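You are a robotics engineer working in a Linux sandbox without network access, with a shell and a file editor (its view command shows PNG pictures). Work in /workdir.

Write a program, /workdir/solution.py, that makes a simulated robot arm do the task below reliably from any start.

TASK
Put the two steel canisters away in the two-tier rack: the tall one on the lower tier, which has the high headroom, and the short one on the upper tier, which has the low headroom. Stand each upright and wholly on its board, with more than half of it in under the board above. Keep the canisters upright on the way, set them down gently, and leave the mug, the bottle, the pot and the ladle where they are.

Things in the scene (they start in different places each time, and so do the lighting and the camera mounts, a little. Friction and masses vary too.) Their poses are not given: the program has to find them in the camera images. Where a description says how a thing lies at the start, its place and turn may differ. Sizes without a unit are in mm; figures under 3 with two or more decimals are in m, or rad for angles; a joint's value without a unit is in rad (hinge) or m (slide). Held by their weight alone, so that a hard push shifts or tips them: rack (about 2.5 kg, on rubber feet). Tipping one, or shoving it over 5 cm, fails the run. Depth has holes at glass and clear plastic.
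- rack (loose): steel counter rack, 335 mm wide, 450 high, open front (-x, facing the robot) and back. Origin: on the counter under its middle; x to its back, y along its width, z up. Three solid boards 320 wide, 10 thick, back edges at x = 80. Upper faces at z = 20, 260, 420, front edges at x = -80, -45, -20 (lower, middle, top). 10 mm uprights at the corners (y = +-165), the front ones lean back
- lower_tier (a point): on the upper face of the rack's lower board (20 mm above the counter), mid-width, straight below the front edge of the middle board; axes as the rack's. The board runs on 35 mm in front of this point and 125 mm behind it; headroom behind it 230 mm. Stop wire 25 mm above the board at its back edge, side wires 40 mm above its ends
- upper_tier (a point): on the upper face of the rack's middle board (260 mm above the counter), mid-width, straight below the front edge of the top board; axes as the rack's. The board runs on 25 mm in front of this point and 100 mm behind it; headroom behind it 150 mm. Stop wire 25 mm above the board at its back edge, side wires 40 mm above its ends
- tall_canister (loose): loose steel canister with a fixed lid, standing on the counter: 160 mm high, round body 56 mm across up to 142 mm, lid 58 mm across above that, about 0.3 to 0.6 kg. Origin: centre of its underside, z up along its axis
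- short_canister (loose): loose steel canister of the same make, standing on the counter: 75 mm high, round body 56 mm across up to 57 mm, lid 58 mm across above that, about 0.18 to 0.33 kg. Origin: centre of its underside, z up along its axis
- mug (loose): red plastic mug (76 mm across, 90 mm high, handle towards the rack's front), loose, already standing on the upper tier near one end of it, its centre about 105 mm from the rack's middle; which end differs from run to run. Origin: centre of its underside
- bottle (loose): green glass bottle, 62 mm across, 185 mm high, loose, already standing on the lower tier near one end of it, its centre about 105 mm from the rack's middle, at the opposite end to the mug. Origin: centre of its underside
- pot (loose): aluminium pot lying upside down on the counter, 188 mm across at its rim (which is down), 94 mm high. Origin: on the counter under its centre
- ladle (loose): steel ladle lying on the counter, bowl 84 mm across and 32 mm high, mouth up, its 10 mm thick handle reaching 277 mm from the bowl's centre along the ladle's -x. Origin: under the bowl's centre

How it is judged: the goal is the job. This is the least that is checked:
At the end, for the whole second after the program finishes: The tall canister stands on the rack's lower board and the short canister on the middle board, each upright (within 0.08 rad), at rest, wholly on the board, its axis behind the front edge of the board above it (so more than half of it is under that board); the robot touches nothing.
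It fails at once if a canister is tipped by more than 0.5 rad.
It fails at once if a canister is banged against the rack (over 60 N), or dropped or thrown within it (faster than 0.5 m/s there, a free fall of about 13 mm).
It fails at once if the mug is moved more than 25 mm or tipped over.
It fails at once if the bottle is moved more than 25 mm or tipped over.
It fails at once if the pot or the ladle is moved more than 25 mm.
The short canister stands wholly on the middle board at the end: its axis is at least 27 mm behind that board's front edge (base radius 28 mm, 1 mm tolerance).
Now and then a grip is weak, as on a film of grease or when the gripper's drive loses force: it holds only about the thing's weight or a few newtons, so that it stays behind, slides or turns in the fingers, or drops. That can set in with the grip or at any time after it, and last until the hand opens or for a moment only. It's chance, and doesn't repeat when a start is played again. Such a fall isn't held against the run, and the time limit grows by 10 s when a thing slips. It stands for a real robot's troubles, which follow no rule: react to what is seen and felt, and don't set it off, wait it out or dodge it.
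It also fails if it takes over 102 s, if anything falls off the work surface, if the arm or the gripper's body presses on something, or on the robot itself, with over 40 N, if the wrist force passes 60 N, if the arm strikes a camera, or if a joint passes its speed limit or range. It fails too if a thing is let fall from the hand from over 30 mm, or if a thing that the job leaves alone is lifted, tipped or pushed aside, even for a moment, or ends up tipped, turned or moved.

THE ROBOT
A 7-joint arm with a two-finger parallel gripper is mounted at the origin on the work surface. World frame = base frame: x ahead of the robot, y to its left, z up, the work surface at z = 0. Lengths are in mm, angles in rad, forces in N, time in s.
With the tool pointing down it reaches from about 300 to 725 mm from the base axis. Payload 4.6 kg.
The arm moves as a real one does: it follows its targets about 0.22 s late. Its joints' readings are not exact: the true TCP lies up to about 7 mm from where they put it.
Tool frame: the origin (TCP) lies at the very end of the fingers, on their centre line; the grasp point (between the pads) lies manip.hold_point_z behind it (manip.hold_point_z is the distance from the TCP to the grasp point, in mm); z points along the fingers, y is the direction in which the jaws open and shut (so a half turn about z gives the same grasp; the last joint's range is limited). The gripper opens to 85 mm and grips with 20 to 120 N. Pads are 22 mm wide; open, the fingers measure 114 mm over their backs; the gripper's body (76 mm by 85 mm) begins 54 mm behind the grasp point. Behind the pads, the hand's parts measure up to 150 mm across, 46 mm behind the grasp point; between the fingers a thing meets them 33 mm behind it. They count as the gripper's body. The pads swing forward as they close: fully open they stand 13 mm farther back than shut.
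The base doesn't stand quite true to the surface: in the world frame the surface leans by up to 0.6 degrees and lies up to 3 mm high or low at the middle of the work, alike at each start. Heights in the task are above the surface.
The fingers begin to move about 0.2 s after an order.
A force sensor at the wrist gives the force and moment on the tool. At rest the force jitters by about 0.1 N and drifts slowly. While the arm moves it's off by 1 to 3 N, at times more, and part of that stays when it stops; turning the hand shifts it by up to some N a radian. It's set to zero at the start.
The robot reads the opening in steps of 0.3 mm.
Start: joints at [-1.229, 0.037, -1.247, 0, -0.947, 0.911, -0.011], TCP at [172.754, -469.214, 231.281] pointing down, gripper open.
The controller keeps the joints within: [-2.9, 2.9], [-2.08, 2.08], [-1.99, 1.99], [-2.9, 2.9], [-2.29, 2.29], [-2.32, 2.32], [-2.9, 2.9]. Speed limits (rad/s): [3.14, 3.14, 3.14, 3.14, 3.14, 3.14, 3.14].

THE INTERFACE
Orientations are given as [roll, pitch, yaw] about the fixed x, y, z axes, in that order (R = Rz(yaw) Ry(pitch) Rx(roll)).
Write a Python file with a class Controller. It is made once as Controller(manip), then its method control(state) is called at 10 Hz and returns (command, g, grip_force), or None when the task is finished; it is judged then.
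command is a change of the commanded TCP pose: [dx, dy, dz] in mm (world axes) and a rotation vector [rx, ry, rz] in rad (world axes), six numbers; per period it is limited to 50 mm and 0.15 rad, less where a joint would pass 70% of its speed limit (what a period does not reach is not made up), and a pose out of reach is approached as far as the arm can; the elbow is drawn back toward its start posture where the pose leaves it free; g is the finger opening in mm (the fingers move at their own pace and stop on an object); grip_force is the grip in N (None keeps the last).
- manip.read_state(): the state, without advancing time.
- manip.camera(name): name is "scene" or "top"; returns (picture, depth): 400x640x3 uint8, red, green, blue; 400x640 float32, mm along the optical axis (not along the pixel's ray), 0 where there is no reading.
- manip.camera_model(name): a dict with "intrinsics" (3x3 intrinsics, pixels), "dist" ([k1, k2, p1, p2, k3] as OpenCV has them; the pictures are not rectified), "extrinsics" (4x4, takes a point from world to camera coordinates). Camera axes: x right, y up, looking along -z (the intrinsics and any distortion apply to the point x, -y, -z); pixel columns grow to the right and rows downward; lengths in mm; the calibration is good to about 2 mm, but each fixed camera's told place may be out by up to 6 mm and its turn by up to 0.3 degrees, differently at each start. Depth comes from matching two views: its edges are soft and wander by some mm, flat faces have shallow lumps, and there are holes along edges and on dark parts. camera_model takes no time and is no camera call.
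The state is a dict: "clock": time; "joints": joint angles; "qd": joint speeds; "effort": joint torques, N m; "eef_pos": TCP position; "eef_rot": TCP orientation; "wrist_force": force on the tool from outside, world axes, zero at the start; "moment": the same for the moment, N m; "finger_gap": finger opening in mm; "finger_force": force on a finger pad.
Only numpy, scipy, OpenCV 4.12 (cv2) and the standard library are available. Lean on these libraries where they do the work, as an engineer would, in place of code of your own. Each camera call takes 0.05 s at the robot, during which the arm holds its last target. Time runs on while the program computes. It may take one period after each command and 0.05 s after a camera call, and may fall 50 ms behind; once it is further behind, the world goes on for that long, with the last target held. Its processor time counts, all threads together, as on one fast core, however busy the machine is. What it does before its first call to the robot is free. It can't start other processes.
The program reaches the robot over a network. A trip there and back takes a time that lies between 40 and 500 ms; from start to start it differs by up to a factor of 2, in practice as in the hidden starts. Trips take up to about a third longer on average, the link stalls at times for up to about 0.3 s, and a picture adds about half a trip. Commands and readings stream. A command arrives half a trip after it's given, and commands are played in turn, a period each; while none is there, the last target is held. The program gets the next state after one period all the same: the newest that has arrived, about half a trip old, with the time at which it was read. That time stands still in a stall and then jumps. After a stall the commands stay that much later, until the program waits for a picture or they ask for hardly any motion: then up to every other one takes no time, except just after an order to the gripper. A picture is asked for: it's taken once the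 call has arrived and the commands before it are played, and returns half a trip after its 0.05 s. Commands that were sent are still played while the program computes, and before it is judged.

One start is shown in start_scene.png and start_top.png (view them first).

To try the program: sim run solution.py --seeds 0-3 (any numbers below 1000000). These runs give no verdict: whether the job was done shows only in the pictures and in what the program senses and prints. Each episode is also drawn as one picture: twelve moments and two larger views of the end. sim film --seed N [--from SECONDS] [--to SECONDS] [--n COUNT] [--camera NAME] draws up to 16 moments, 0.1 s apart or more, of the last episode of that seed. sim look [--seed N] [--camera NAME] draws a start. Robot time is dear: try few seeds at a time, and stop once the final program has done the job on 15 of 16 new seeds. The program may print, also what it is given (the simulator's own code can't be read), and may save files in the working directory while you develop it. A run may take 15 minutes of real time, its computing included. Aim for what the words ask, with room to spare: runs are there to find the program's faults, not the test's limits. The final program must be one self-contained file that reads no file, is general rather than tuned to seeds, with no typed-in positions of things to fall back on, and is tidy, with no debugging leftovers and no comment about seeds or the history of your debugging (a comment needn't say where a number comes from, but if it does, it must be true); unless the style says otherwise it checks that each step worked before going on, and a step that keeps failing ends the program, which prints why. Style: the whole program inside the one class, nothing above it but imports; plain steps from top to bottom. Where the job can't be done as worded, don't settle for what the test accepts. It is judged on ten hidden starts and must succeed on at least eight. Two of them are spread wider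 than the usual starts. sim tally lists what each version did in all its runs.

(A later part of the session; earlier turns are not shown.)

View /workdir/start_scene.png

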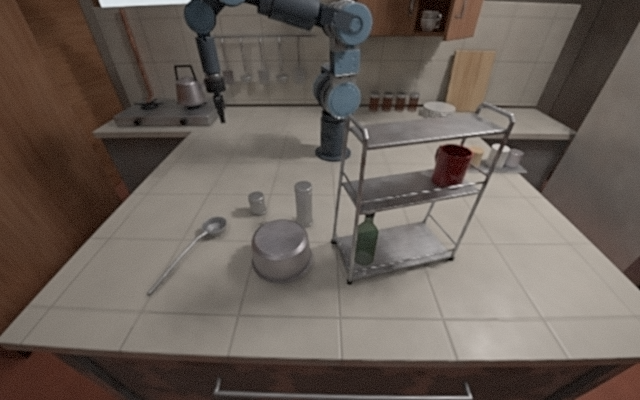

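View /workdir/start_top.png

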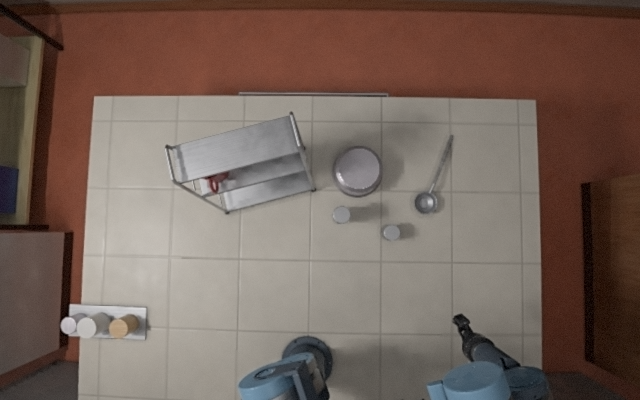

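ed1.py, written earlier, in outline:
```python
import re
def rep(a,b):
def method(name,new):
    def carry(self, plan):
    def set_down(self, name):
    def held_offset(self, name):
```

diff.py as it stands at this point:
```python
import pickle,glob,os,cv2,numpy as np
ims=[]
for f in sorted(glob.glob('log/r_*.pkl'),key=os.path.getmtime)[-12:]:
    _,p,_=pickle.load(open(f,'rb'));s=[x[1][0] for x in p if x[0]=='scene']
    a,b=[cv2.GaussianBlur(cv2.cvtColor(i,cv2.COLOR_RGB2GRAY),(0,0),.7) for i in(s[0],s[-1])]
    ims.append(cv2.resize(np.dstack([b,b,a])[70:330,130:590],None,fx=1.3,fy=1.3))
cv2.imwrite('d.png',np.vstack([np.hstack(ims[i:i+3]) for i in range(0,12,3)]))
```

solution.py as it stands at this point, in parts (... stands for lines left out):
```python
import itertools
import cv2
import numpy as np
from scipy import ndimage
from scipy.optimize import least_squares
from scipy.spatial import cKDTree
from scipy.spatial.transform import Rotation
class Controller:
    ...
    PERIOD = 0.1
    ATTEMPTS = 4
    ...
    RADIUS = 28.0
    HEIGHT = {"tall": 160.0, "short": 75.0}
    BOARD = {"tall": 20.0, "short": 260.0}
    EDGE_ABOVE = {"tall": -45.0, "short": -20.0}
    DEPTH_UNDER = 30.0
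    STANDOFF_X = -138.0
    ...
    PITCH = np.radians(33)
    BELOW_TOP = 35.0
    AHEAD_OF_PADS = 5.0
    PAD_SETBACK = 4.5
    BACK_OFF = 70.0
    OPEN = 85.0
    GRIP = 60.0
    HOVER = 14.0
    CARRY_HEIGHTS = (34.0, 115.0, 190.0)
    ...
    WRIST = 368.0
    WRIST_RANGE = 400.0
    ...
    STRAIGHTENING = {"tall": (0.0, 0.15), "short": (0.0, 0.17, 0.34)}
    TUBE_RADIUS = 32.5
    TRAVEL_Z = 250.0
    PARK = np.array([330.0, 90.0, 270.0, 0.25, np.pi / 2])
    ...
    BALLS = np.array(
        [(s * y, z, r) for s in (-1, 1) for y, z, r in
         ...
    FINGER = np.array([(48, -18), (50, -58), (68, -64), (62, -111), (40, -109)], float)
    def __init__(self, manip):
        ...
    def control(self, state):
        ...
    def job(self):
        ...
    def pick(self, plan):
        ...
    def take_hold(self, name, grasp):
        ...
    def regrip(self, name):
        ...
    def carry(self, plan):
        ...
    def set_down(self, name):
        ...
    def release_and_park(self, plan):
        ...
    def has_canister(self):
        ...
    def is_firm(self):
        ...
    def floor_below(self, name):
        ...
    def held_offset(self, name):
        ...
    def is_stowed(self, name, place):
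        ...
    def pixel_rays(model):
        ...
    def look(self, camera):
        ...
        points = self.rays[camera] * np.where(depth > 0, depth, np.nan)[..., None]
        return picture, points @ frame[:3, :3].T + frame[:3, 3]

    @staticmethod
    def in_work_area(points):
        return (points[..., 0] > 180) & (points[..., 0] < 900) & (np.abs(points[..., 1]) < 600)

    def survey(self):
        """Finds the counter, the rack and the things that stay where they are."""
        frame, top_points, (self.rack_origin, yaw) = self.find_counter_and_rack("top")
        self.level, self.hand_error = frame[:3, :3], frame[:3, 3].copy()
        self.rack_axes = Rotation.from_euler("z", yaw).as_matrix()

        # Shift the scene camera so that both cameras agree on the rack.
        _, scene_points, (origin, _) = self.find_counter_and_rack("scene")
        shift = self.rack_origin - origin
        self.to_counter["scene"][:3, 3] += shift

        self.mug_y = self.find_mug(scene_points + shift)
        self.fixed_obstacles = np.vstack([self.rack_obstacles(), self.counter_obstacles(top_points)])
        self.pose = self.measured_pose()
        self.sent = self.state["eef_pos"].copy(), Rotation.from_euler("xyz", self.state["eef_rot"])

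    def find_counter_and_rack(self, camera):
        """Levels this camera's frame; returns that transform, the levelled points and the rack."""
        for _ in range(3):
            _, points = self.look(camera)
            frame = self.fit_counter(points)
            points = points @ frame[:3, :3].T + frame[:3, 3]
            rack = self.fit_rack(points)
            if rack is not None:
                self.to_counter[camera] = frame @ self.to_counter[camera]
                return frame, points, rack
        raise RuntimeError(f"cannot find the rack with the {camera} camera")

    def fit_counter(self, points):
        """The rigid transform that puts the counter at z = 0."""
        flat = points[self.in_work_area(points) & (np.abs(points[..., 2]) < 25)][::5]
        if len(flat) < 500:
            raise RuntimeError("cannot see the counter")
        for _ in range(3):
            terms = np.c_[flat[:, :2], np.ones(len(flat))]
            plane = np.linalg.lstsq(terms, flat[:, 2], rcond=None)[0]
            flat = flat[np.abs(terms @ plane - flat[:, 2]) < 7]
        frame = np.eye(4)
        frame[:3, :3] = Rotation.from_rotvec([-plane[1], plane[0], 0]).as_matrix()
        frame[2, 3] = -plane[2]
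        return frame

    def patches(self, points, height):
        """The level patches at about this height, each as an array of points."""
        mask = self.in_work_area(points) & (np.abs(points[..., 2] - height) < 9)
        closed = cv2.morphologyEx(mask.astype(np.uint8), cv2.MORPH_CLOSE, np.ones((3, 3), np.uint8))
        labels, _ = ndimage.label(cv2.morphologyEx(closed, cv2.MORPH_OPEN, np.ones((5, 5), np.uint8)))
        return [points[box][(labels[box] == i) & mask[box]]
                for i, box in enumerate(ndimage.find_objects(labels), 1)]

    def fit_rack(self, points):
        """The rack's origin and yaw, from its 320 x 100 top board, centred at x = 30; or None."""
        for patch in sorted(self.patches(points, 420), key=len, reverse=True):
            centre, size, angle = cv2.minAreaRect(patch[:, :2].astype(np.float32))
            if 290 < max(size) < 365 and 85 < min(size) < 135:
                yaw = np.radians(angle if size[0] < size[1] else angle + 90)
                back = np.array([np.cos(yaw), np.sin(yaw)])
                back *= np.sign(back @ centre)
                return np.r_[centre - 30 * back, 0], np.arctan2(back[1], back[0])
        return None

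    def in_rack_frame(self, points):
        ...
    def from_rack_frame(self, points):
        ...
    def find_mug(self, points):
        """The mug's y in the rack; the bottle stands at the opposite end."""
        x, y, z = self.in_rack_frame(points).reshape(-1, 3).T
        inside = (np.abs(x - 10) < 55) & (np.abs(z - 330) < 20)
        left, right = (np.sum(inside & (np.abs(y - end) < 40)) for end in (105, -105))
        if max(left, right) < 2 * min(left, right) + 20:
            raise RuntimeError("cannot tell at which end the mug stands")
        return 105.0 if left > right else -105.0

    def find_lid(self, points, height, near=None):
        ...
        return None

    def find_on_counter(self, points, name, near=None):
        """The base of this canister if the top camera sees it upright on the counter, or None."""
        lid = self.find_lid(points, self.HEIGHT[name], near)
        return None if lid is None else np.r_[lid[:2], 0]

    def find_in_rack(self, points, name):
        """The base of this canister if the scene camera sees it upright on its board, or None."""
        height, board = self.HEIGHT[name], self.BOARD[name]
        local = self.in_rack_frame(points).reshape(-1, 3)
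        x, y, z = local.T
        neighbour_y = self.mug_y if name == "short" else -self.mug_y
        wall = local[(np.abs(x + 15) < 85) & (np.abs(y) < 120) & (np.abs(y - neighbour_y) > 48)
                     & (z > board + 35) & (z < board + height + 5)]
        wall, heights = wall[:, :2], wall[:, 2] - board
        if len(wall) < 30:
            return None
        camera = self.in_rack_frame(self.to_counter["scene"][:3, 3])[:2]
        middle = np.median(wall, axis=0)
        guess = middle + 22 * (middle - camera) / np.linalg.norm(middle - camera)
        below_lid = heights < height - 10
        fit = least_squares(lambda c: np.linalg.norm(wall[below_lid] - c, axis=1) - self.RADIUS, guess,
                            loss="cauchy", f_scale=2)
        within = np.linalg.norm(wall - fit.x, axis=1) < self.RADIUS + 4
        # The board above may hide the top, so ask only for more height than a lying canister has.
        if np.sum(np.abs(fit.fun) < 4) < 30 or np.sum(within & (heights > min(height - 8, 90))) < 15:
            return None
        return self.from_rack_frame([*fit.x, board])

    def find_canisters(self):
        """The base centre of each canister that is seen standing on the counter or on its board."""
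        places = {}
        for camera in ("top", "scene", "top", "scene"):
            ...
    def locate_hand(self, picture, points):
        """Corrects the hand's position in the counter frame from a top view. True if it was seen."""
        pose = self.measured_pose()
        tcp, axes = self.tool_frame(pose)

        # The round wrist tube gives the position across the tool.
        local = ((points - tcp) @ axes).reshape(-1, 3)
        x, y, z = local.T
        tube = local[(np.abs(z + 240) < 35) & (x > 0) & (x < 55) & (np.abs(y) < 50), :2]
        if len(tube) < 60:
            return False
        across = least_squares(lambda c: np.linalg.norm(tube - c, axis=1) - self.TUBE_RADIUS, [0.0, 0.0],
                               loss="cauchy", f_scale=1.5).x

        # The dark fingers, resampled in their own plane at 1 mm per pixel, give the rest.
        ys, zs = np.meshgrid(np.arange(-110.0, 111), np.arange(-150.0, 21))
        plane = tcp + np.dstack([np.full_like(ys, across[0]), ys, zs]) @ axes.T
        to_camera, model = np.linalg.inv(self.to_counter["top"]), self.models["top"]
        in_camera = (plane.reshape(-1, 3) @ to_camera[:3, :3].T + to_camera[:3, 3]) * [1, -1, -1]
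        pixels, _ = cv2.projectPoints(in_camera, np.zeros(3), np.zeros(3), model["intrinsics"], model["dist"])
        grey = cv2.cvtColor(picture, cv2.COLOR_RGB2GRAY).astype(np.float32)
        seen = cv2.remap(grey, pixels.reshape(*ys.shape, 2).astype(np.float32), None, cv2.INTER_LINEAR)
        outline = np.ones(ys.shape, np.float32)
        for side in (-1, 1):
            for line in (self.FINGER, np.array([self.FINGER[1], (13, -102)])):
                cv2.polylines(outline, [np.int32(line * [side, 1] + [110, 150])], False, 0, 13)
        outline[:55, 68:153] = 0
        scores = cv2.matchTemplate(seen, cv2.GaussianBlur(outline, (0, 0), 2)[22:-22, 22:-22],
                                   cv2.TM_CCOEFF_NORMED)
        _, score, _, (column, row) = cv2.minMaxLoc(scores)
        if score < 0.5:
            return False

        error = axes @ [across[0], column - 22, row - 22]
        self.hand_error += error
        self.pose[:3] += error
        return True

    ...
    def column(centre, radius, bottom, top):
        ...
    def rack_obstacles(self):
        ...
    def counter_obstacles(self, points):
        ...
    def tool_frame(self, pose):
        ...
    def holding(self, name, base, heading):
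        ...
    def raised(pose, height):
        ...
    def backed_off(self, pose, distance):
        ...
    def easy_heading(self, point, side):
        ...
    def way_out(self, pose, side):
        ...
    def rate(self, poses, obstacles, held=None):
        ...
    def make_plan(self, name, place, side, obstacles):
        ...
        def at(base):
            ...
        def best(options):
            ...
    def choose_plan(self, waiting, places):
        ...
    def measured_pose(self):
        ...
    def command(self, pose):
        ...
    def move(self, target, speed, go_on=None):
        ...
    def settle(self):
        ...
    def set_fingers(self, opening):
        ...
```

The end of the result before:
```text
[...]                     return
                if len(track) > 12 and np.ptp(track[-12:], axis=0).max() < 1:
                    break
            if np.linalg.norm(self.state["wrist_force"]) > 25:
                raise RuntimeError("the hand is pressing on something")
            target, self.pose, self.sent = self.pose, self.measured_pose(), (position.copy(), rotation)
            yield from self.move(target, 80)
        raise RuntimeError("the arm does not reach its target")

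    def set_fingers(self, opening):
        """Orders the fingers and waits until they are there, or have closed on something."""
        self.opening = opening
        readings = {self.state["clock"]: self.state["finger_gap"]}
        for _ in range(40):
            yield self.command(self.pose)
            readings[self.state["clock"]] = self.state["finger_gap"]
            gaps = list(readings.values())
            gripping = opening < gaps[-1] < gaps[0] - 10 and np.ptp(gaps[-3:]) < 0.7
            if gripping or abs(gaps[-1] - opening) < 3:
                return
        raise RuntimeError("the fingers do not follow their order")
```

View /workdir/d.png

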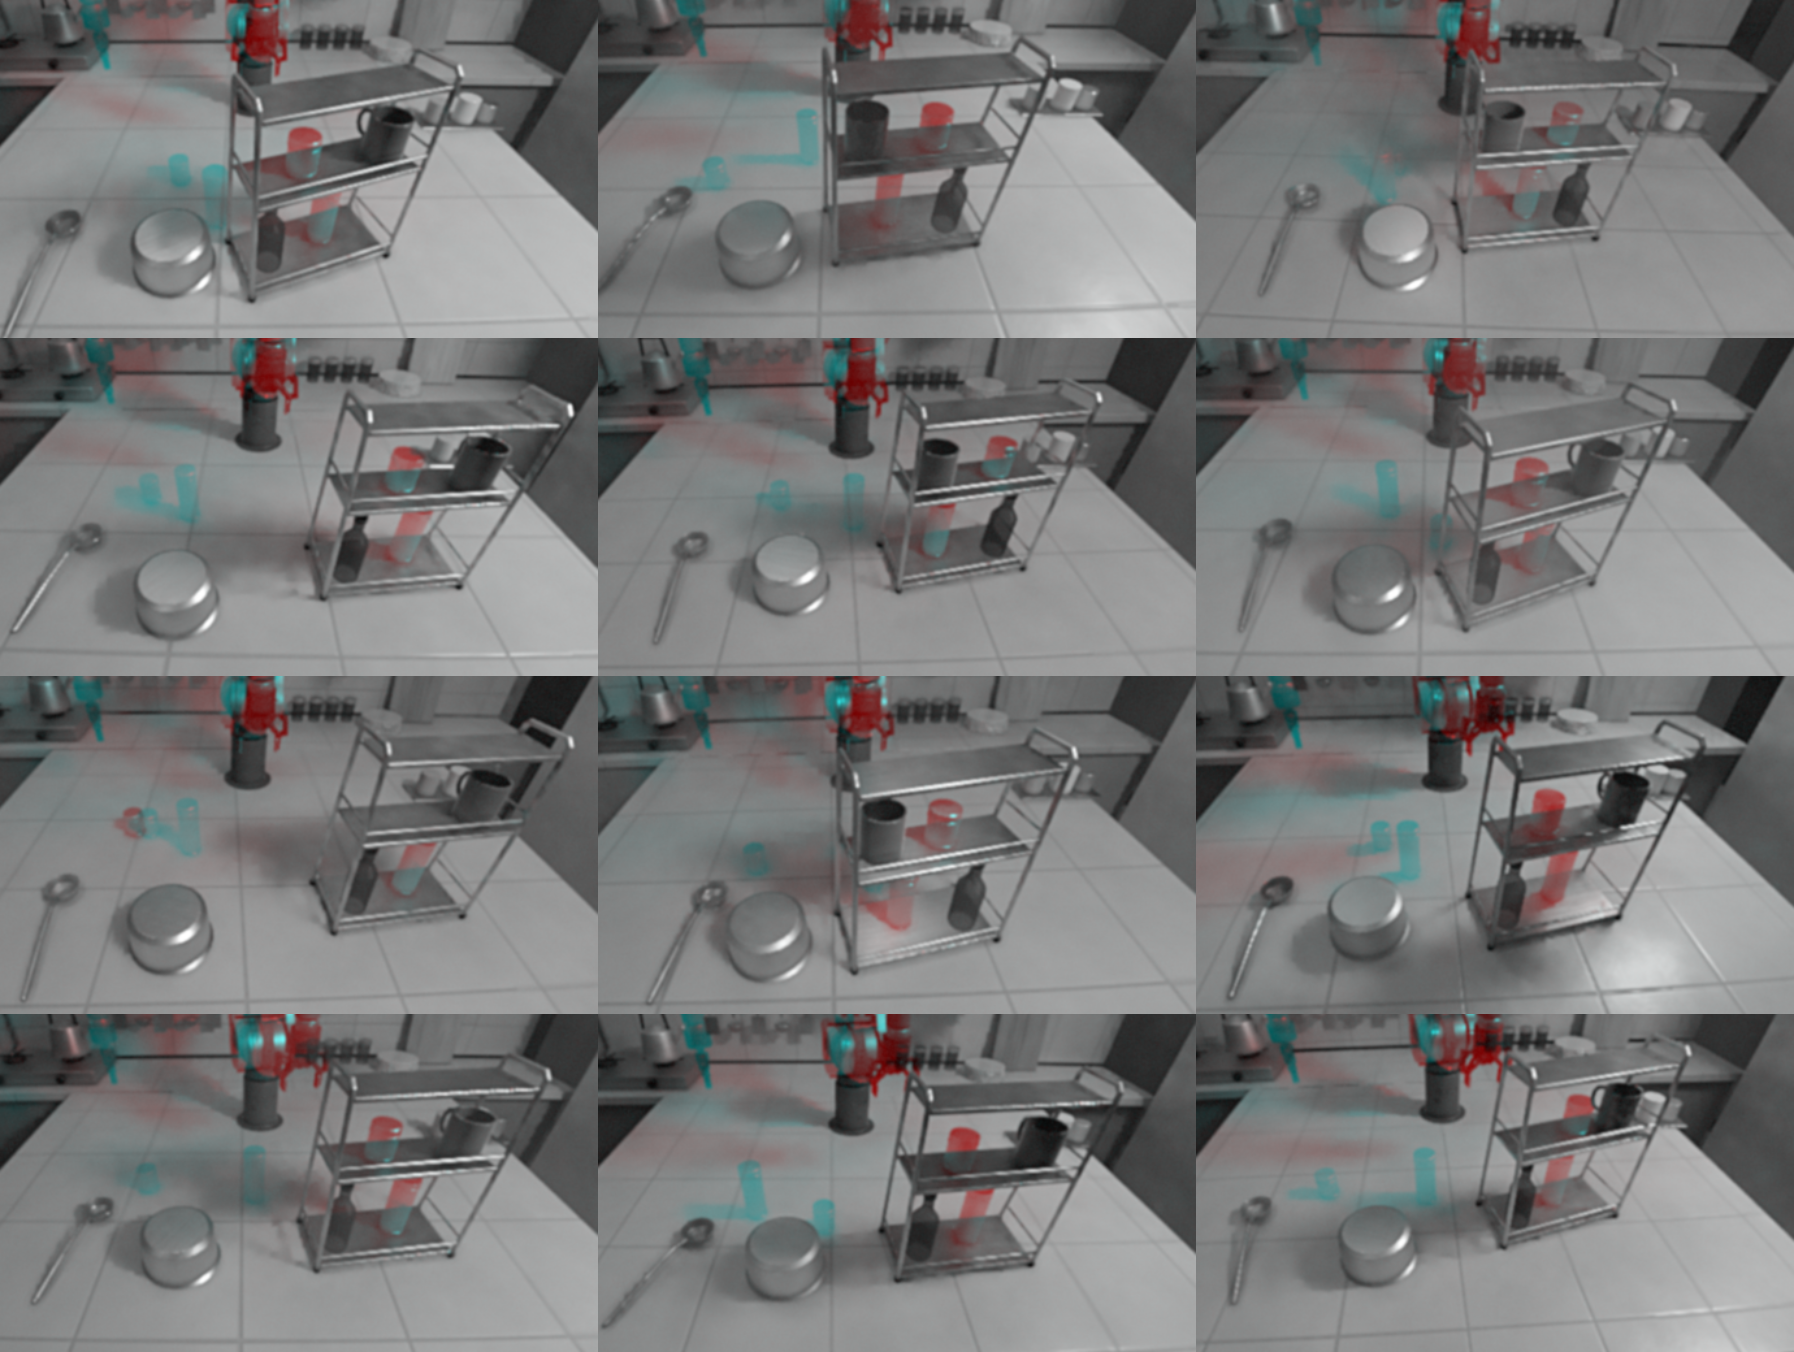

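```bash
cd /workdir; cat > chk.py <<'E'
import glob,numpy as np,solution,replay,cv2
src=open('solution.py').read().replace('        # The board above may hide','        self.dbg=(int(np.sum(np.abs(fit.fun) < 4)),len(wall),int(np.sum(within & (heights > min(height - 8, 90)))))\n        # The board above may hide').replace('        if max(left, right) <','        self.lr=int(left),int(right)\n        if max(left, right) <').replace('        if score < 0.5','        self.sc=round(score,2),len(tube)\n        if score < 0.5')
exec(src,solution.__dict__)
for f in sorted(glob.glob('log/r_*.pkl')):
    m=replay.M(f);c=solution.Controller(m);c.state=m.log[0][0];c.survey()
    P=c.look('scene')[1];l=c.in_rack_frame(max(c.patches(P,420),key=len));o=[]
    sc=[p for p in m.pics if p[0]=='scene'][-1];m.camera=lambda _:sc[1];P=c.look('scene')[1]
    for n in c.HEIGHT: c.dbg=None;c.find_in_rack(P,n);o.append(c.dbg)
    m.camera=lambda _:m.pics[k][1];k=[i for i,p in enumerate(m.pics) if p[2]['clock']>4][0];pic,P=c.look('top');c.state=m.pics[k][2];c.locate_hand(pic,P)
    print(f[6:-4],np.percentile(l[:,0],[2,98]).mean().round(1),np.percentile(l[:,1],1).round(1),c.lr,o,c.sc)
E
python3 chk.py
```

```text
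558_241 38.4 -157.1 (493, 2) [(437, 485, 255), (186, 381, 160)] (0.78, 468)
595_150 38.5 -156.3 (0, 534) [(467, 543, 322), (200, 440, 204)] (0.73, 516)
602_228 39.9 -154.3 (0, 426) [(490, 574, 319), (203, 404, 165)] (0.78, 506)
613_235 36.7 -164.3 (570, 9) [(495, 549, 292), (220, 455, 204)] (0.86, 526)
619_289 38.3 -158.9 (837, 0) [(571, 630, 339), (260, 541, 251)] (0.82, 398)
620_263 39.7 -161.2 (614, 0) [(584, 690, 399), (218, 492, 231)] (0.78, 428)
624_304 37.6 -160.7 (739, 4) [(518, 574, 293), None] (0.82, 361)
628_315 38.6 -166.6 (637, 0) [(554, 607, 325), None] (0.83, 428)
631_155 42.5 -156.8 (578, 1) [(498, 555, 293), None] (0.88, 521)
642_205 37.0 -160.3 (753, 2) [(494, 530, 274), (241, 536, 256)] (0.85, 415)
645_233 38.7 -158.5 (756, 0) [(501, 596, 334), (236, 481, 218)] (0.82, 326)
647_226 40.0 -166.1 (0, 485) [(446, 489, 219), None] (0.62, 466)
648_226 39.0 -166.5 (2, 595) [(421, 468, 194), None] (0.61, 465)
656_224 37.8 -162.2 (0, 675) [(600, 662, 354), (294, 579, 244)] (0.84, 429)
663_267 37.8 -157.4 (0, 594) [(536, 602, 333), (258, 520, 228)] (0.83, 421)
663_83 37.3 -157.1 (4, 863) [(518, 567, 312), (253, 562, 271)] (0.8, 464)
667_257 39.6 -157.0 (0, 715) [(546, 618, 342), None] (0.85, 438)
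670_128 39.5 -159.6 (0, 882) [(491, 537, 299), (239, 565, 285)] (0.85, 480)
671_210 39.2 -160.9 (3, 505) [(478, 514, 226), None] (0.85, 469)
693_128 39.4 -156.6 (749, 4) [(465, 495, 223), (261, 609, 310)] (0.74, 497)
703_94 39.5 -162.5 (734, 0) [(507, 536, 267), (256, 641, 335)] (0.78, 462)
709_92 38.9 -156.6 (0, 1005) [(520, 557, 297), (258, 622, 324)] (0.61, 424)
```

```bash
cd /workdir; cat > ed8.py <<'E'
from ed1 import *
import ed1
method('survey','''
    def survey(self):
        """Finds the counter, the rack and the things that stay where they are."""
        for _ in range(3):
            frame, points = self.level_camera("top")
            if self.locate_rack(points):
                break
        else:
            raise RuntimeError("cannot find the rack")
        self.to_counter["top"] = frame @ self.to_counter["top"]
        # A point that the arm reports lies at level @ point + hand_error in the counter frame.
        self.level, self.hand_error = frame[:3, :3], frame[:3, 3].copy()
        self.pose = self.measured_pose()
        self.sent = self.state["eef_pos"].copy(), Rotation.from_euler("xyz", self.state["eef_rot"])

        self.mug_y = self.find_mug(self.align_scene_camera())
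        self.fixed_obstacles = np.vstack([self.rack_obstacles(), self.counter_obstacles(points)])

    def align_scene_camera(self):
        """Makes the scene camera agree with the top one on the rack; returns the points it sees."""
        frame, points = self.level_camera("scene")
        patches = self.patches(points, 420)
        if not patches:
            raise RuntimeError("the scene camera does not see the rack")
        # It looks at the top board's back edge and near end; the far end may be out of its view.
        x, y, _ = self.in_rack_frame(max(patches, key=len)).T
        camera_y = self.in_rack_frame(self.to_counter["scene"][:3, 3])[1]
        end = np.sign(camera_y)
        shift = self.rack_axes @ [80 - np.percentile(x, 96), end * (160 - np.percentile(end * y, 99)), 0]
        frame[:3, 3] += shift
        self.to_counter["scene"] = frame @ self.to_counter["scene"]
        return points + shift
''')
method('find_counter_and_rack','@@@')
rep('@@@\n\n','')
rep('''    def fit_counter(self, points):
        """The rigid transform that puts the counter at z = 0."""
''','''    def level_camera(self, camera):
        """The rigid transform that puts the counter at z = 0 for this camera, and its points after that."""
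        _, points = self.look(camera)
''')
rep('''        frame[2, 3] = -plane[2]
        return frame
''','''        frame[2, 3] = -plane[2]
        return frame, points @ frame[:3, :3].T + frame[:3, 3]
''')
rep('''    def fit_rack(self, points):
        """The rack's origin and yaw, from its 320 x 100 top board, centred at x = 30; or None."""''','''    def locate_rack(self, points):
        """Finds the rack's frame from its 320 x 100 top board, centred at x = 30. True if it was seen."""''')
rep('''                return np.r_[centre - 30 * back, 0], np.arctan2(back[1], back[0])
        return None
''','''                self.rack_origin = np.r_[centre - 30 * back, 0]
                self.rack_axes = Rotation.from_euler("z", np.arctan2(back[1], back[0])).as_matrix()
                return True
        return False
''')
rep("score < 0.5","score < 0.4")
method('find_in_rack','''
    def find_in_rack(self, points, name):
        """The base of this canister if the scene camera sees it upright on its board, or None."""
        height, board = self.HEIGHT[name], self.BOARD[name]
        neighbour_y = self.mug_y if name == "short" else -self.mug_y
        local = self.in_rack_frame(points).reshape(-1, 3) - [0, 0, board]
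        x, y, z = local.T
        body = local[(np.abs(x + 15) < 85) & (np.abs(y) < 120) & (np.abs(y - neighbour_y) > 48)
                     & (z > 35) & (z < height + 5)]
        wall = body[body[:, 2] < height - 10, :2]
        if len(wall) < 30:
            return None
        middle = np.median(wall, axis=0)
        away = middle - self.in_rack_frame(self.to_counter["scene"][:3, 3])[:2]
        fit = least_squares(lambda c: np.linalg.norm(wall - c, axis=1) - self.RADIUS,
                            middle + 22 * away / np.linalg.norm(away), loss="cauchy", f_scale=2)
        # The board above may hide the top, so ask only for more height than a lying canister has.
        within = np.linalg.norm(body[:, :2] - fit.x, axis=1) < self.RADIUS + 4
        if np.sum(np.abs(fit.fun) < 4) < 30 or np.sum(within & (body[:, 2] > min(height - 8, 90))) < 15:
            return None
        return self.from_rack_frame([*fit.x, board])
''')
open('solution.py','w').write(ed1.s)
E
python3 ed8.py; cat > chk.py <<'E'
import glob,numpy as np,solution,replay
for f in sorted(glob.glob('log/r_*.pkl')):
    m=replay.M(f);c=solution.Controller(m);c.state=m.log[0][0];c.survey()
    sc=[p for p in m.pics if p[0]=='scene'][-1];m.camera=lambda _:sc[1];P=c.look('scene')[1]
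    r=[c.find_in_rack(P,n) for n in c.HEIGHT]
    print(f[6:-4],c.mug_y,c.in_rack_frame(c.to_counter['scene'][:3,3])[1].round(),[None if p is None else c.in_rack_frame(p).round().tolist() for p in r])
E
python3 chk.py; awk 'length>118' solution.py; sed -n '/def survey/,/def find_mug/p' solution.py
```

```text
558_241 105.0 -483.0 [[-17.0, 17.0, 20.0], [9.0, 3.0, 260.0]]
595_150 -105.0 -297.0 [[-14.0, 1.0, 20.0], [8.0, 34.0, 260.0]]
602_228 -105.0 -393.0 [[-16.0, -43.0, 20.0], [7.0, 46.0, 260.0]]
613_235 105.0 -483.0 [[-12.0, 25.0, 20.0], [12.0, -23.0, 260.0]]
619_289 105.0 -382.0 [[-19.0, 51.0, 20.0], [10.0, -38.0, 260.0]]
620_263 105.0 -385.0 [[-12.0, 51.0, 20.0], [12.0, -52.0, 260.0]]
624_304 105.0 -472.0 [[-16.0, 25.0, 20.0], None]
628_315 105.0 -456.0 [[-16.0, 56.0, 20.0], None]
631_155 105.0 -346.0 [[-14.0, 11.0, 20.0], None]
642_205 105.0 -386.0 [[-14.0, 34.0, 20.0], [12.0, -55.0, 260.0]]
645_233 105.0 -371.0 [[-14.0, 32.0, 20.0], [12.0, -57.0, 260.0]]
647_226 -105.0 -475.0 [[-8.0, -30.0, 20.0], None]
648_226 -105.0 -475.0 [[-12.0, -25.0, 20.0], None]
656_224 -105.0 -387.0 [[-12.0, -35.0, 20.0], [11.0, 38.0, 260.0]]
663_267 -105.0 -383.0 [[-11.0, -44.0, 20.0], [10.0, 41.0, 260.0]]
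663_83 -105.0 -223.0 [[-15.0, -32.0, 20.0], [12.0, 31.0, 260.0]]
667_257 -105.0 -389.0 [[-13.0, -63.0, 20.0], None]
670_128 -105.0 -247.0 [[-15.0, -48.0, 20.0], [12.0, 32.0, 260.0]]
671_210 -105.0 -420.0 [[-15.0, -10.0, 20.0], None]
693_128 105.0 -374.0 [[-13.0, 40.0, 20.0], [12.0, -37.0, 260.0]]
703_94 105.0 -319.0 [[-12.0, 38.0, 20.0], [12.0, -50.0, 260.0]]
709_92 -105.0 -274.0 [[-12.0, -41.0, 20.0], [12.0, 6.0, 260.0]]
    def survey(self):
        """Finds the counter, the rack and the things that stay where they are."""
        for _ in range(3):
            frame, points = self.level_camera("top")
            if self.locate_rack(points):
                break
        else:
            raise RuntimeError("cannot find the rack")
        self.to_counter["top"] = frame @ self.to_counter["top"]
        # A point that the arm reports lies at level @ point + hand_error in the counter frame.
        self.level, self.hand_error = frame[:3, :3], frame[:3, 3].copy()
        self.pose = self.measured_pose()
        self.sent = self.state["eef_pos"].copy(), Rotation.from_euler("xyz", self.state["eef_rot"])

        self.mug_y = self.find_mug(self.align_scene_camera())
        self.fixed_obstacles = np.vstack([self.rack_obstacles(), self.counter_obstacles(points)])

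    def align_scene_camera(self):
        """Makes the scene camera agree with the top one on the rack; returns the points it sees."""
        frame, points = self.level_camera("scene")
        patches = self.patches(points, 420)
        if not patches:
            raise RuntimeError("the scene camera does not see the rack")
        # It looks at the top board's back edge and near end; the far end may be out of its view.
        x, y, _ = self.in_rack_frame(max(patches, key=len)).T
        camera_y = self.in_rack_frame(self.to_counter["scene"][:3, 3])[1]
        end = np.sign(camera_y)
        shift = self.rack_axes @ [80 - np.percentile(x, 96), end * (160 - np.percentile(end * y, 99)), 0]
        frame[:3, 3] += shift
        self.to_counter["scene"] = frame @ self.to_counter["scene"]
        return points + shift

    def level_camera(self, camera):
        """The rigid transform that puts the counter at z = 0 for this camera, and its points after that."""
        _, points = self.look(camera)
        flat = points[self.in_work_area(points) & (np.abs(points[..., 2]) < 25)][::5]
        if len(flat) < 500:
            raise RuntimeError("cannot see the counter")
        for _ in range(3):
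            terms = np.c_[flat[:, :2], np.ones(len(flat))]
            plane = np.linalg.lstsq(terms, flat[:, 2], rcond=None)[0]
            flat = flat[np.abs(terms @ plane - flat[:, 2]) < 7]
        frame = np.eye(4)
        frame[:3, :3] = Rotation.from_rotvec([-plane[1], plane[0], 0]).as_matrix()
        frame[2, 3] = -plane[2]
        return frame, points @ frame[:3, :3].T + frame[:3, 3]

    def patches(self, points, height):
        """The level patches at about this height, each as an array of points."""
        mask = self.in_work_area(points) & (np.abs(points[..., 2] - height) < 9)
        closed = cv2.morphologyEx(mask.astype(np.uint8), cv2.MORPH_CLOSE, np.ones((3, 3), np.uint8))
        labels, _ = ndimage.label(cv2.morphologyEx(closed, cv2.MORPH_OPEN, np.ones((5, 5), np.uint8)))
        return [points[box][(labels[box] == i) & mask[box]]
                for i, box in enumerate(ndimage.find_objects(labels), 1)]

    def locate_rack(self, points):
        """Finds the rack's frame from its 320 x 100 top board, centred at x = 30. True if it was seen."""
        for patch in sorted(self.patches(points, 420), key=len, reverse=True):
            centre, size, angle = cv2.minAreaRect(patch[:, :2].astype(np.float32))
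            if 290 < max(size) < 365 and 85 < min(size) < 135:
                yaw = np.radians(angle if size[0] < size[1] else angle + 90)
                back = np.array([np.cos(yaw), np.sin(yaw)])
                back *= np.sign(back @ centre)
                self.rack_origin = np.r_[centre - 30 * back, 0]
                self.rack_axes = Rotation.from_euler("z", np.arctan2(back[1], back[0])).as_matrix()
                return True
        return False

    def in_rack_frame(self, points):
        return (points - self.rack_origin) @ self.rack_axes

    def from_rack_frame(self, points):
        return np.asarray(points, float) @ self.rack_axes.T + self.rack_origin

    def find_mug(self, points):
```

```bash
cd /workdir; sim run solution.py --seeds 100-107
```

```text
seed 100: ran (59.64 s, 0.95 s of it while the program computed)
  peaks (forces smoothed over 0.04 s; joint_speed as a share of its limit): {'wrist_N': 10.35, 'joint_speed': 0.47}
  printed:
    The tall canister stands with its axis 31 mm in under the board above.
    The short canister stands with its axis 31 mm in under the board above.
seed 101: ran (60.06 s, 1.05 s of it while the program computed)
  peaks (forces smoothed over 0.04 s; joint_speed as a share of its limit): {'wrist_N': 12.8, 'joint_speed': 0.59}
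  printed:
    The tall canister stands with its axis 32 mm in under the board above.
    The short canister stands with its axis 33 mm in under the board above.
seed 102: ran (62.43 s, 1.12 s of it while the program computed)
  peaks (forces smoothed over 0.04 s; joint_speed as a share of its limit): {'wrist_N': 13.51, 'joint_speed': 0.45}
  printed:
    The tall canister stands with its axis 31 mm in under the board above.
    The short canister stands with its axis 32 mm in under the board above.
seed 103: ran (60.08 s, 1.16 s of it while the program computed)
  peaks (forces smoothed over 0.04 s; joint_speed as a share of its limit): {'wrist_N': 12.09, 'joint_speed': 0.5}
  printed:
    The tall canister stands with its axis 34 mm in under the board above.
    The short canister stands with its axis 32 mm in under the board above.
seed 104: ran (61.58 s, 1.07 s of it while the program computed)
  peaks (forces smoothed over 0.04 s; joint_speed as a share of its limit): {'wrist_N': 14.19, 'joint_speed': 0.53}
  printed:
    The tall canister stands with its axis 30 mm in under the board above.
    The short canister stands with its axis 34 mm in under the board above.
seed 105: ran (56.48 s, 1.21 s of it while the program computed)
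  peaks (forces smoothed over 0.04 s; joint_speed as a share of its limit): {'wrist_N': 12.83, 'joint_speed': 0.44}
  printed:
    The tall canister stands with its axis 36 mm in under the board above.
    The short canister stands with its axis 31 mm in under the board above.
seed 106: ran (57.03 s, 0.97 s of it while the program computed)
  peaks (forces smoothed over 0.04 s; joint_speed as a share of its limit): {'wrist_N': 13.88, 'joint_speed': 0.52}
  printed:
    The tall canister stands with its axis 31 mm in under the board above.
    The short canister stands with its axis 31 mm in under the board above.
seed 107: ran (64.68 s, 1.08 s of it while the program computed)
  peaks (forces smoothed over 0.04 s; joint_speed as a share of its limit): {'wrist_N': 16.71, 'joint_speed': 0.5}
  printed:
    The tall canister stands with its axis 31 mm in under the board above.
    The short canister stands with its axis 32 mm in under the board above.
seed 100 drawn, picture: /workdir/pics/film_40_100.png
seed 101 drawn, picture: /workdir/pics/film_40_101.png
seed 102 drawn, picture: /workdir/pics/film_40_102.png
seed 103 drawn, picture: /workdir/pics/film_40_103.png
seed 104 drawn, picture: /workdir/pics/film_40_104.png
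seed 105 drawn, picture: /workdir/pics/film_40_105.png
seed 106 drawn, picture: /workdir/pics/film_40_106.png
seed 107 drawn, picture: /workdir/pics/film_40_107.png
8 run
```

```bash
cd /workdir; sim run solution.py --seeds 108-115; python3 - <<'E'
import cv2,glob,numpy as np
fs=[glob.glob('pics/film_*_%d.png'%s)[-1] for s in range(100,116)]
ims=[cv2.imread(f)[760:1030,720:1190] for f in fs]
cv2.imwrite('d.png',np.vstack([np.hstack(ims[i:i+4]) for i in range(0,16,4)]))
E
sim tally
```

View /workdir/d.png

```text
seed 108: ran (80.03 s, 1.57 s of it while the program computed)
  peaks (forces smoothed over 0.04 s; joint_speed as a share of its limit): {'wrist_N': 18.81, 'joint_speed': 0.52}
  printed:
    The short canister is not held firmly.
    The tall canister stands with its axis 28 mm in under the board above.
    The short canister stands with its axis 28 mm in under the board above.
seed 109: ran (63.93 s, 1.04 s of it while the program computed)
  peaks (forces smoothed over 0.04 s; joint_speed as a share of its limit): {'wrist_N': 18.14, 'joint_speed': 0.56}
  printed:
    The tall canister stands with its axis 27 mm in under the board above.
    The short canister stands with its axis 28 mm in under the board above.
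seed 110: ran (61.31 s, 0.96 s of it while the program computed)
  peaks (forces smoothed over 0.04 s; joint_speed as a share of its limit): {'wrist_N': 10.45, 'joint_speed': 0.5}
  printed:
    The tall canister stands with its axis 30 mm in under the board above.
    The short canister stands with its axis 31 mm in under the board above.
seed 111: ran (65.03 s, 0.92 s of it while the program computed)
  peaks (forces smoothed over 0.04 s; joint_speed as a share of its limit): {'wrist_N': 11.62, 'joint_speed': 0.5}
  printed:
    The tall canister stands with its axis 28 mm in under the board above.
    The short canister stands with its axis 29 mm in under the board above.
seed 112: ran (69.5 s, 1.07 s of it while the program computed)
  peaks (forces smoothed over 0.04 s; joint_speed as a share of its limit): {'wrist_N': 12.19, 'joint_speed': 0.53}
  printed:
    The tall canister stands with its axis 30 mm in under the board above.
    The short canister stands with its axis 30 mm in under the board above.
seed 113: ran (55.24 s, 1.18 s of it while the program computed)
  peaks (forces smoothed over 0.04 s; joint_speed as a share of its limit): {'wrist_N': 10.33, 'joint_speed': 0.52}
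  printed:
    The tall canister stands with its axis 32 mm in under the board above.
    The short canister stands with its axis 29 mm in under the board above.
seed 114: ran (59.62 s, 1.07 s of it while the program computed)
  peaks (forces smoothed over 0.04 s; joint_speed as a share of its limit): {'wrist_N': 15.27, 'joint_speed': 0.56}
  printed:
    The tall canister stands with its axis 30 mm in under the board above.
    The short canister stands with its axis 27 mm in under the board above.
seed 115: ran (63.54 s, 1.18 s of it while the program computed)
  peaks (forces smoothed over 0.04 s; joint_speed as a share of its limit): {'wrist_N': 13.46, 'joint_speed': 0.52}
  printed:
    The tall canister stands with its axis 30 mm in under the board above.
    The short canister stands with its axis 31 mm in under the board above.
seed 108 drawn, picture: /workdir/pics/film_48_108.png
seed 109 drawn, picture: /workdir/pics/film_48_109.png
seed 110 drawn, picture: /workdir/pics/film_48_110.png
seed 111 drawn, picture: /workdir/pics/film_48_111.png
seed 112 drawn, picture: /workdir/pics/film_48_112.png
seed 113 drawn, picture: /workdir/pics/film_48_113.png
seed 114 drawn, picture: /workdir/pics/film_48_114.png
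seed 115 drawn, picture: /workdir/pics/film_48_115.png
8 run
version 1, grab.py: 8 runs, on seeds 0-7; peak wrist force 0 N, highest fall 0 mm, largest shift of a thing to be left alone 0 mm
version 2, probe.py: 1 runs, on seeds 0; peak wrist force 0 N, highest fall 0 mm, largest shift of a thing to be left alone 0 mm
version 3, probe.py: 1 runs, on seeds 0; peak wrist force 1 N, highest fall 0 mm, largest shift of a thing to be left alone 0 mm
version 4, dev.py: 2 runs, on seeds 0-1; peak wrist force 15 N, highest fall 0 mm, largest shift of a thing to be left alone 0 mm
version 5, dev.py: 8 runs, on seeds 1-8; peak wrist force 12 N, highest fall 0 mm, largest shift of a thing to be left alone 0 mm
version 6, dev.py: 8 runs, on seeds 9-16; peak wrist force 16 N, highest fall 1 mm, largest shift of a thing to be left alone 0 mm
version 7, f1.py: 1 runs, on seeds 17; peak wrist force 19 N, highest fall 0 mm, largest shift of a thing to be left alone 0 mm
version 8, f2.py: 1 runs, on seeds 18; peak wrist force 15 N, highest fall 17 mm, largest shift of a thing to be left alone 0 mm
version 9, f3.py: 1 runs, on seeds 19; peak wrist force 10 N, highest fall 5 mm, largest shift of a thing to be left alone 0 mm
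version 10, f4.py: 1 runs, on seeds 20; peak wrist force 18 N, highest fall 0 mm, largest shift of a thing to be left alone 0 mm
version 11, solution.py as it stands: 16 runs, on seeds 100-115; peak wrist force 19 N, highest fall 0 mm, largest shift of a thing to be left alone 0 mm
```

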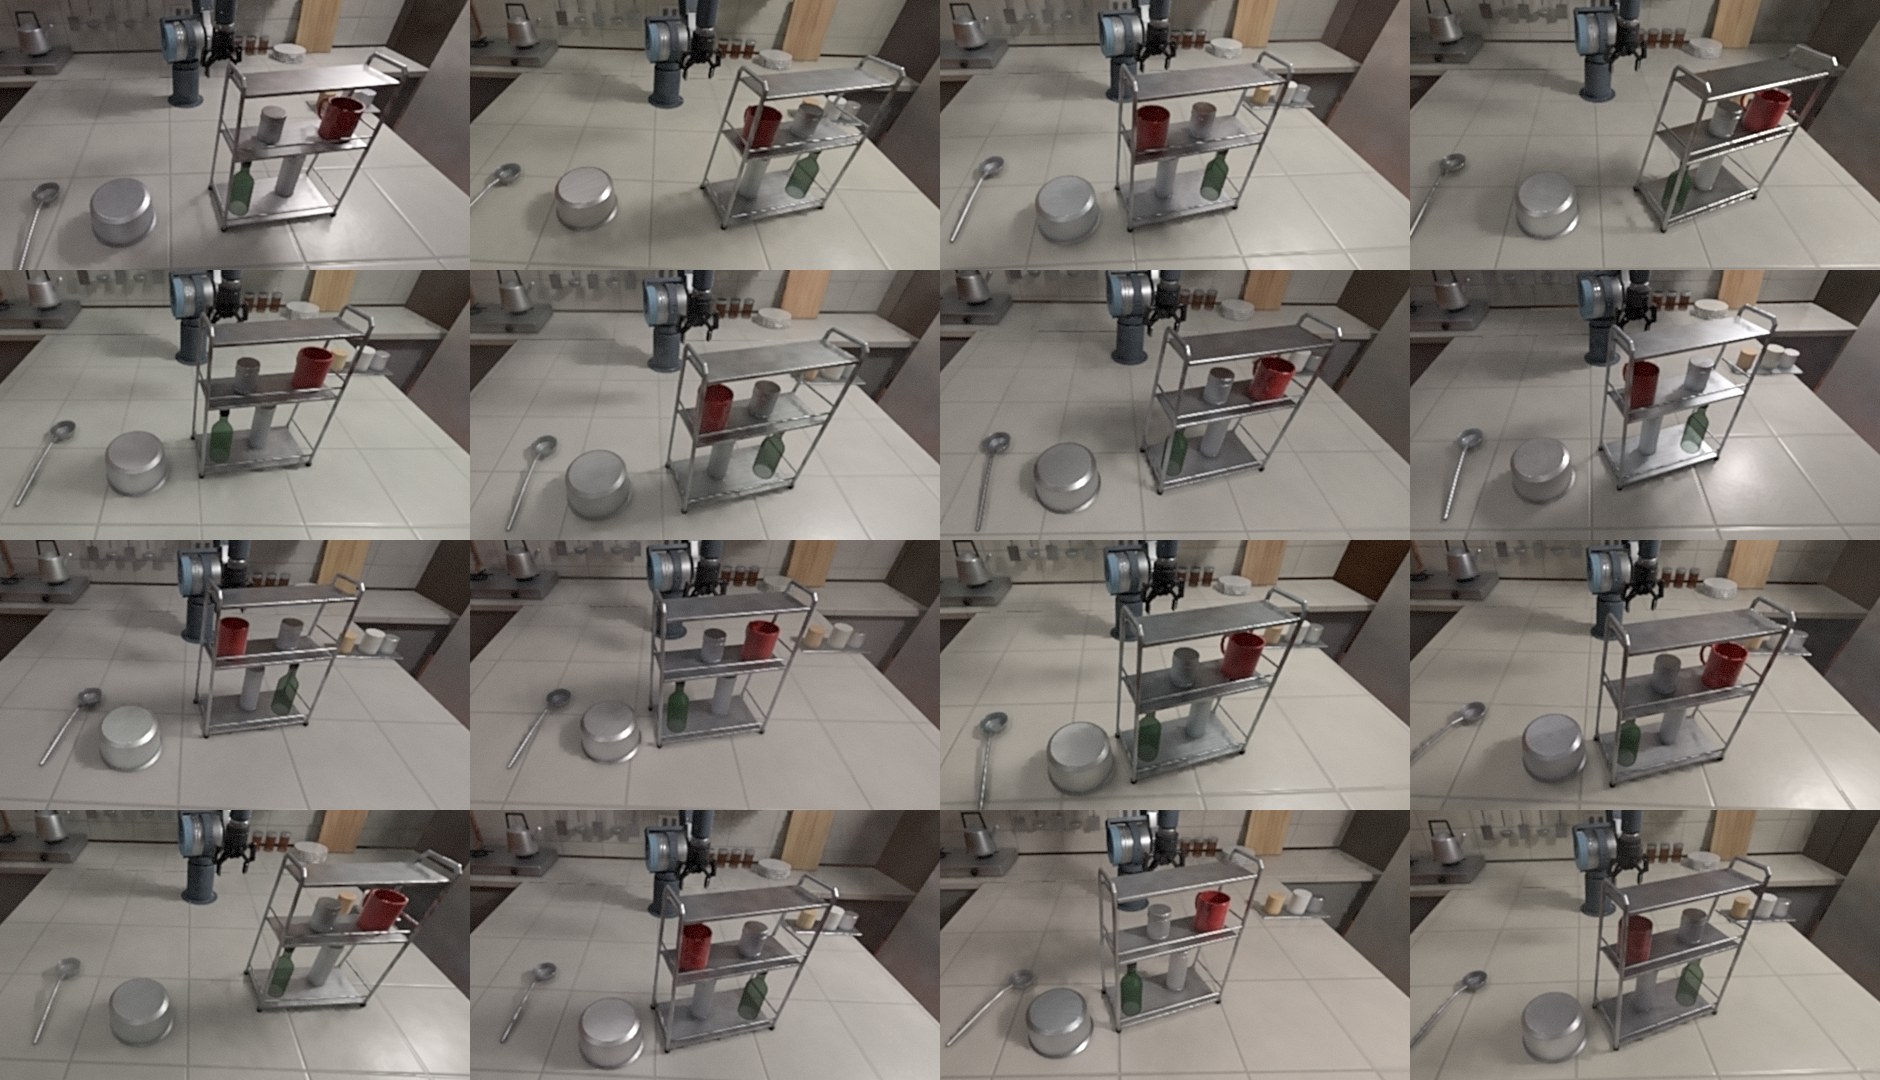

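```bash
cd /workdir; sim film --seed 108 --from 39 --to 62 --n 16 --camera top | tee o.txt; cp $(awk '{print $2}' o.txt) d.png; mkdir -p dev; mv ed?.py f?.py fault.py dev.py devtail.py chk.py dbg.py diff.py hand.py hv.py kin.py ns.py per?.py probe.py grab.py ws*.py tr.py view.py arm.py synth.py offline.py replay.py s.txt o.txt all.png dev/; ls
```

View /workdir/d.png

```text
picture: /workdir/pics/part_1_108.png
d.png
data
dev
log
pics
solution.py
start_scene.png
start_top.png
```

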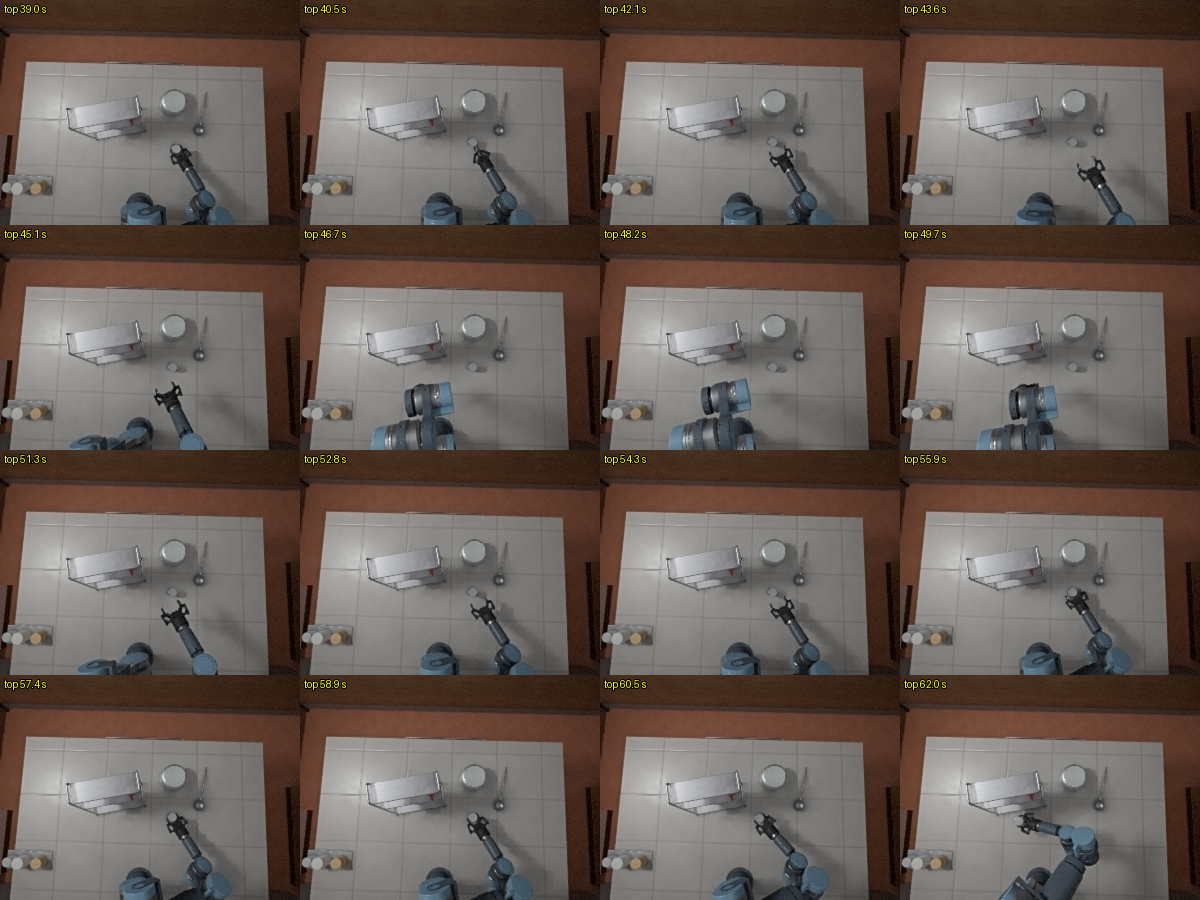

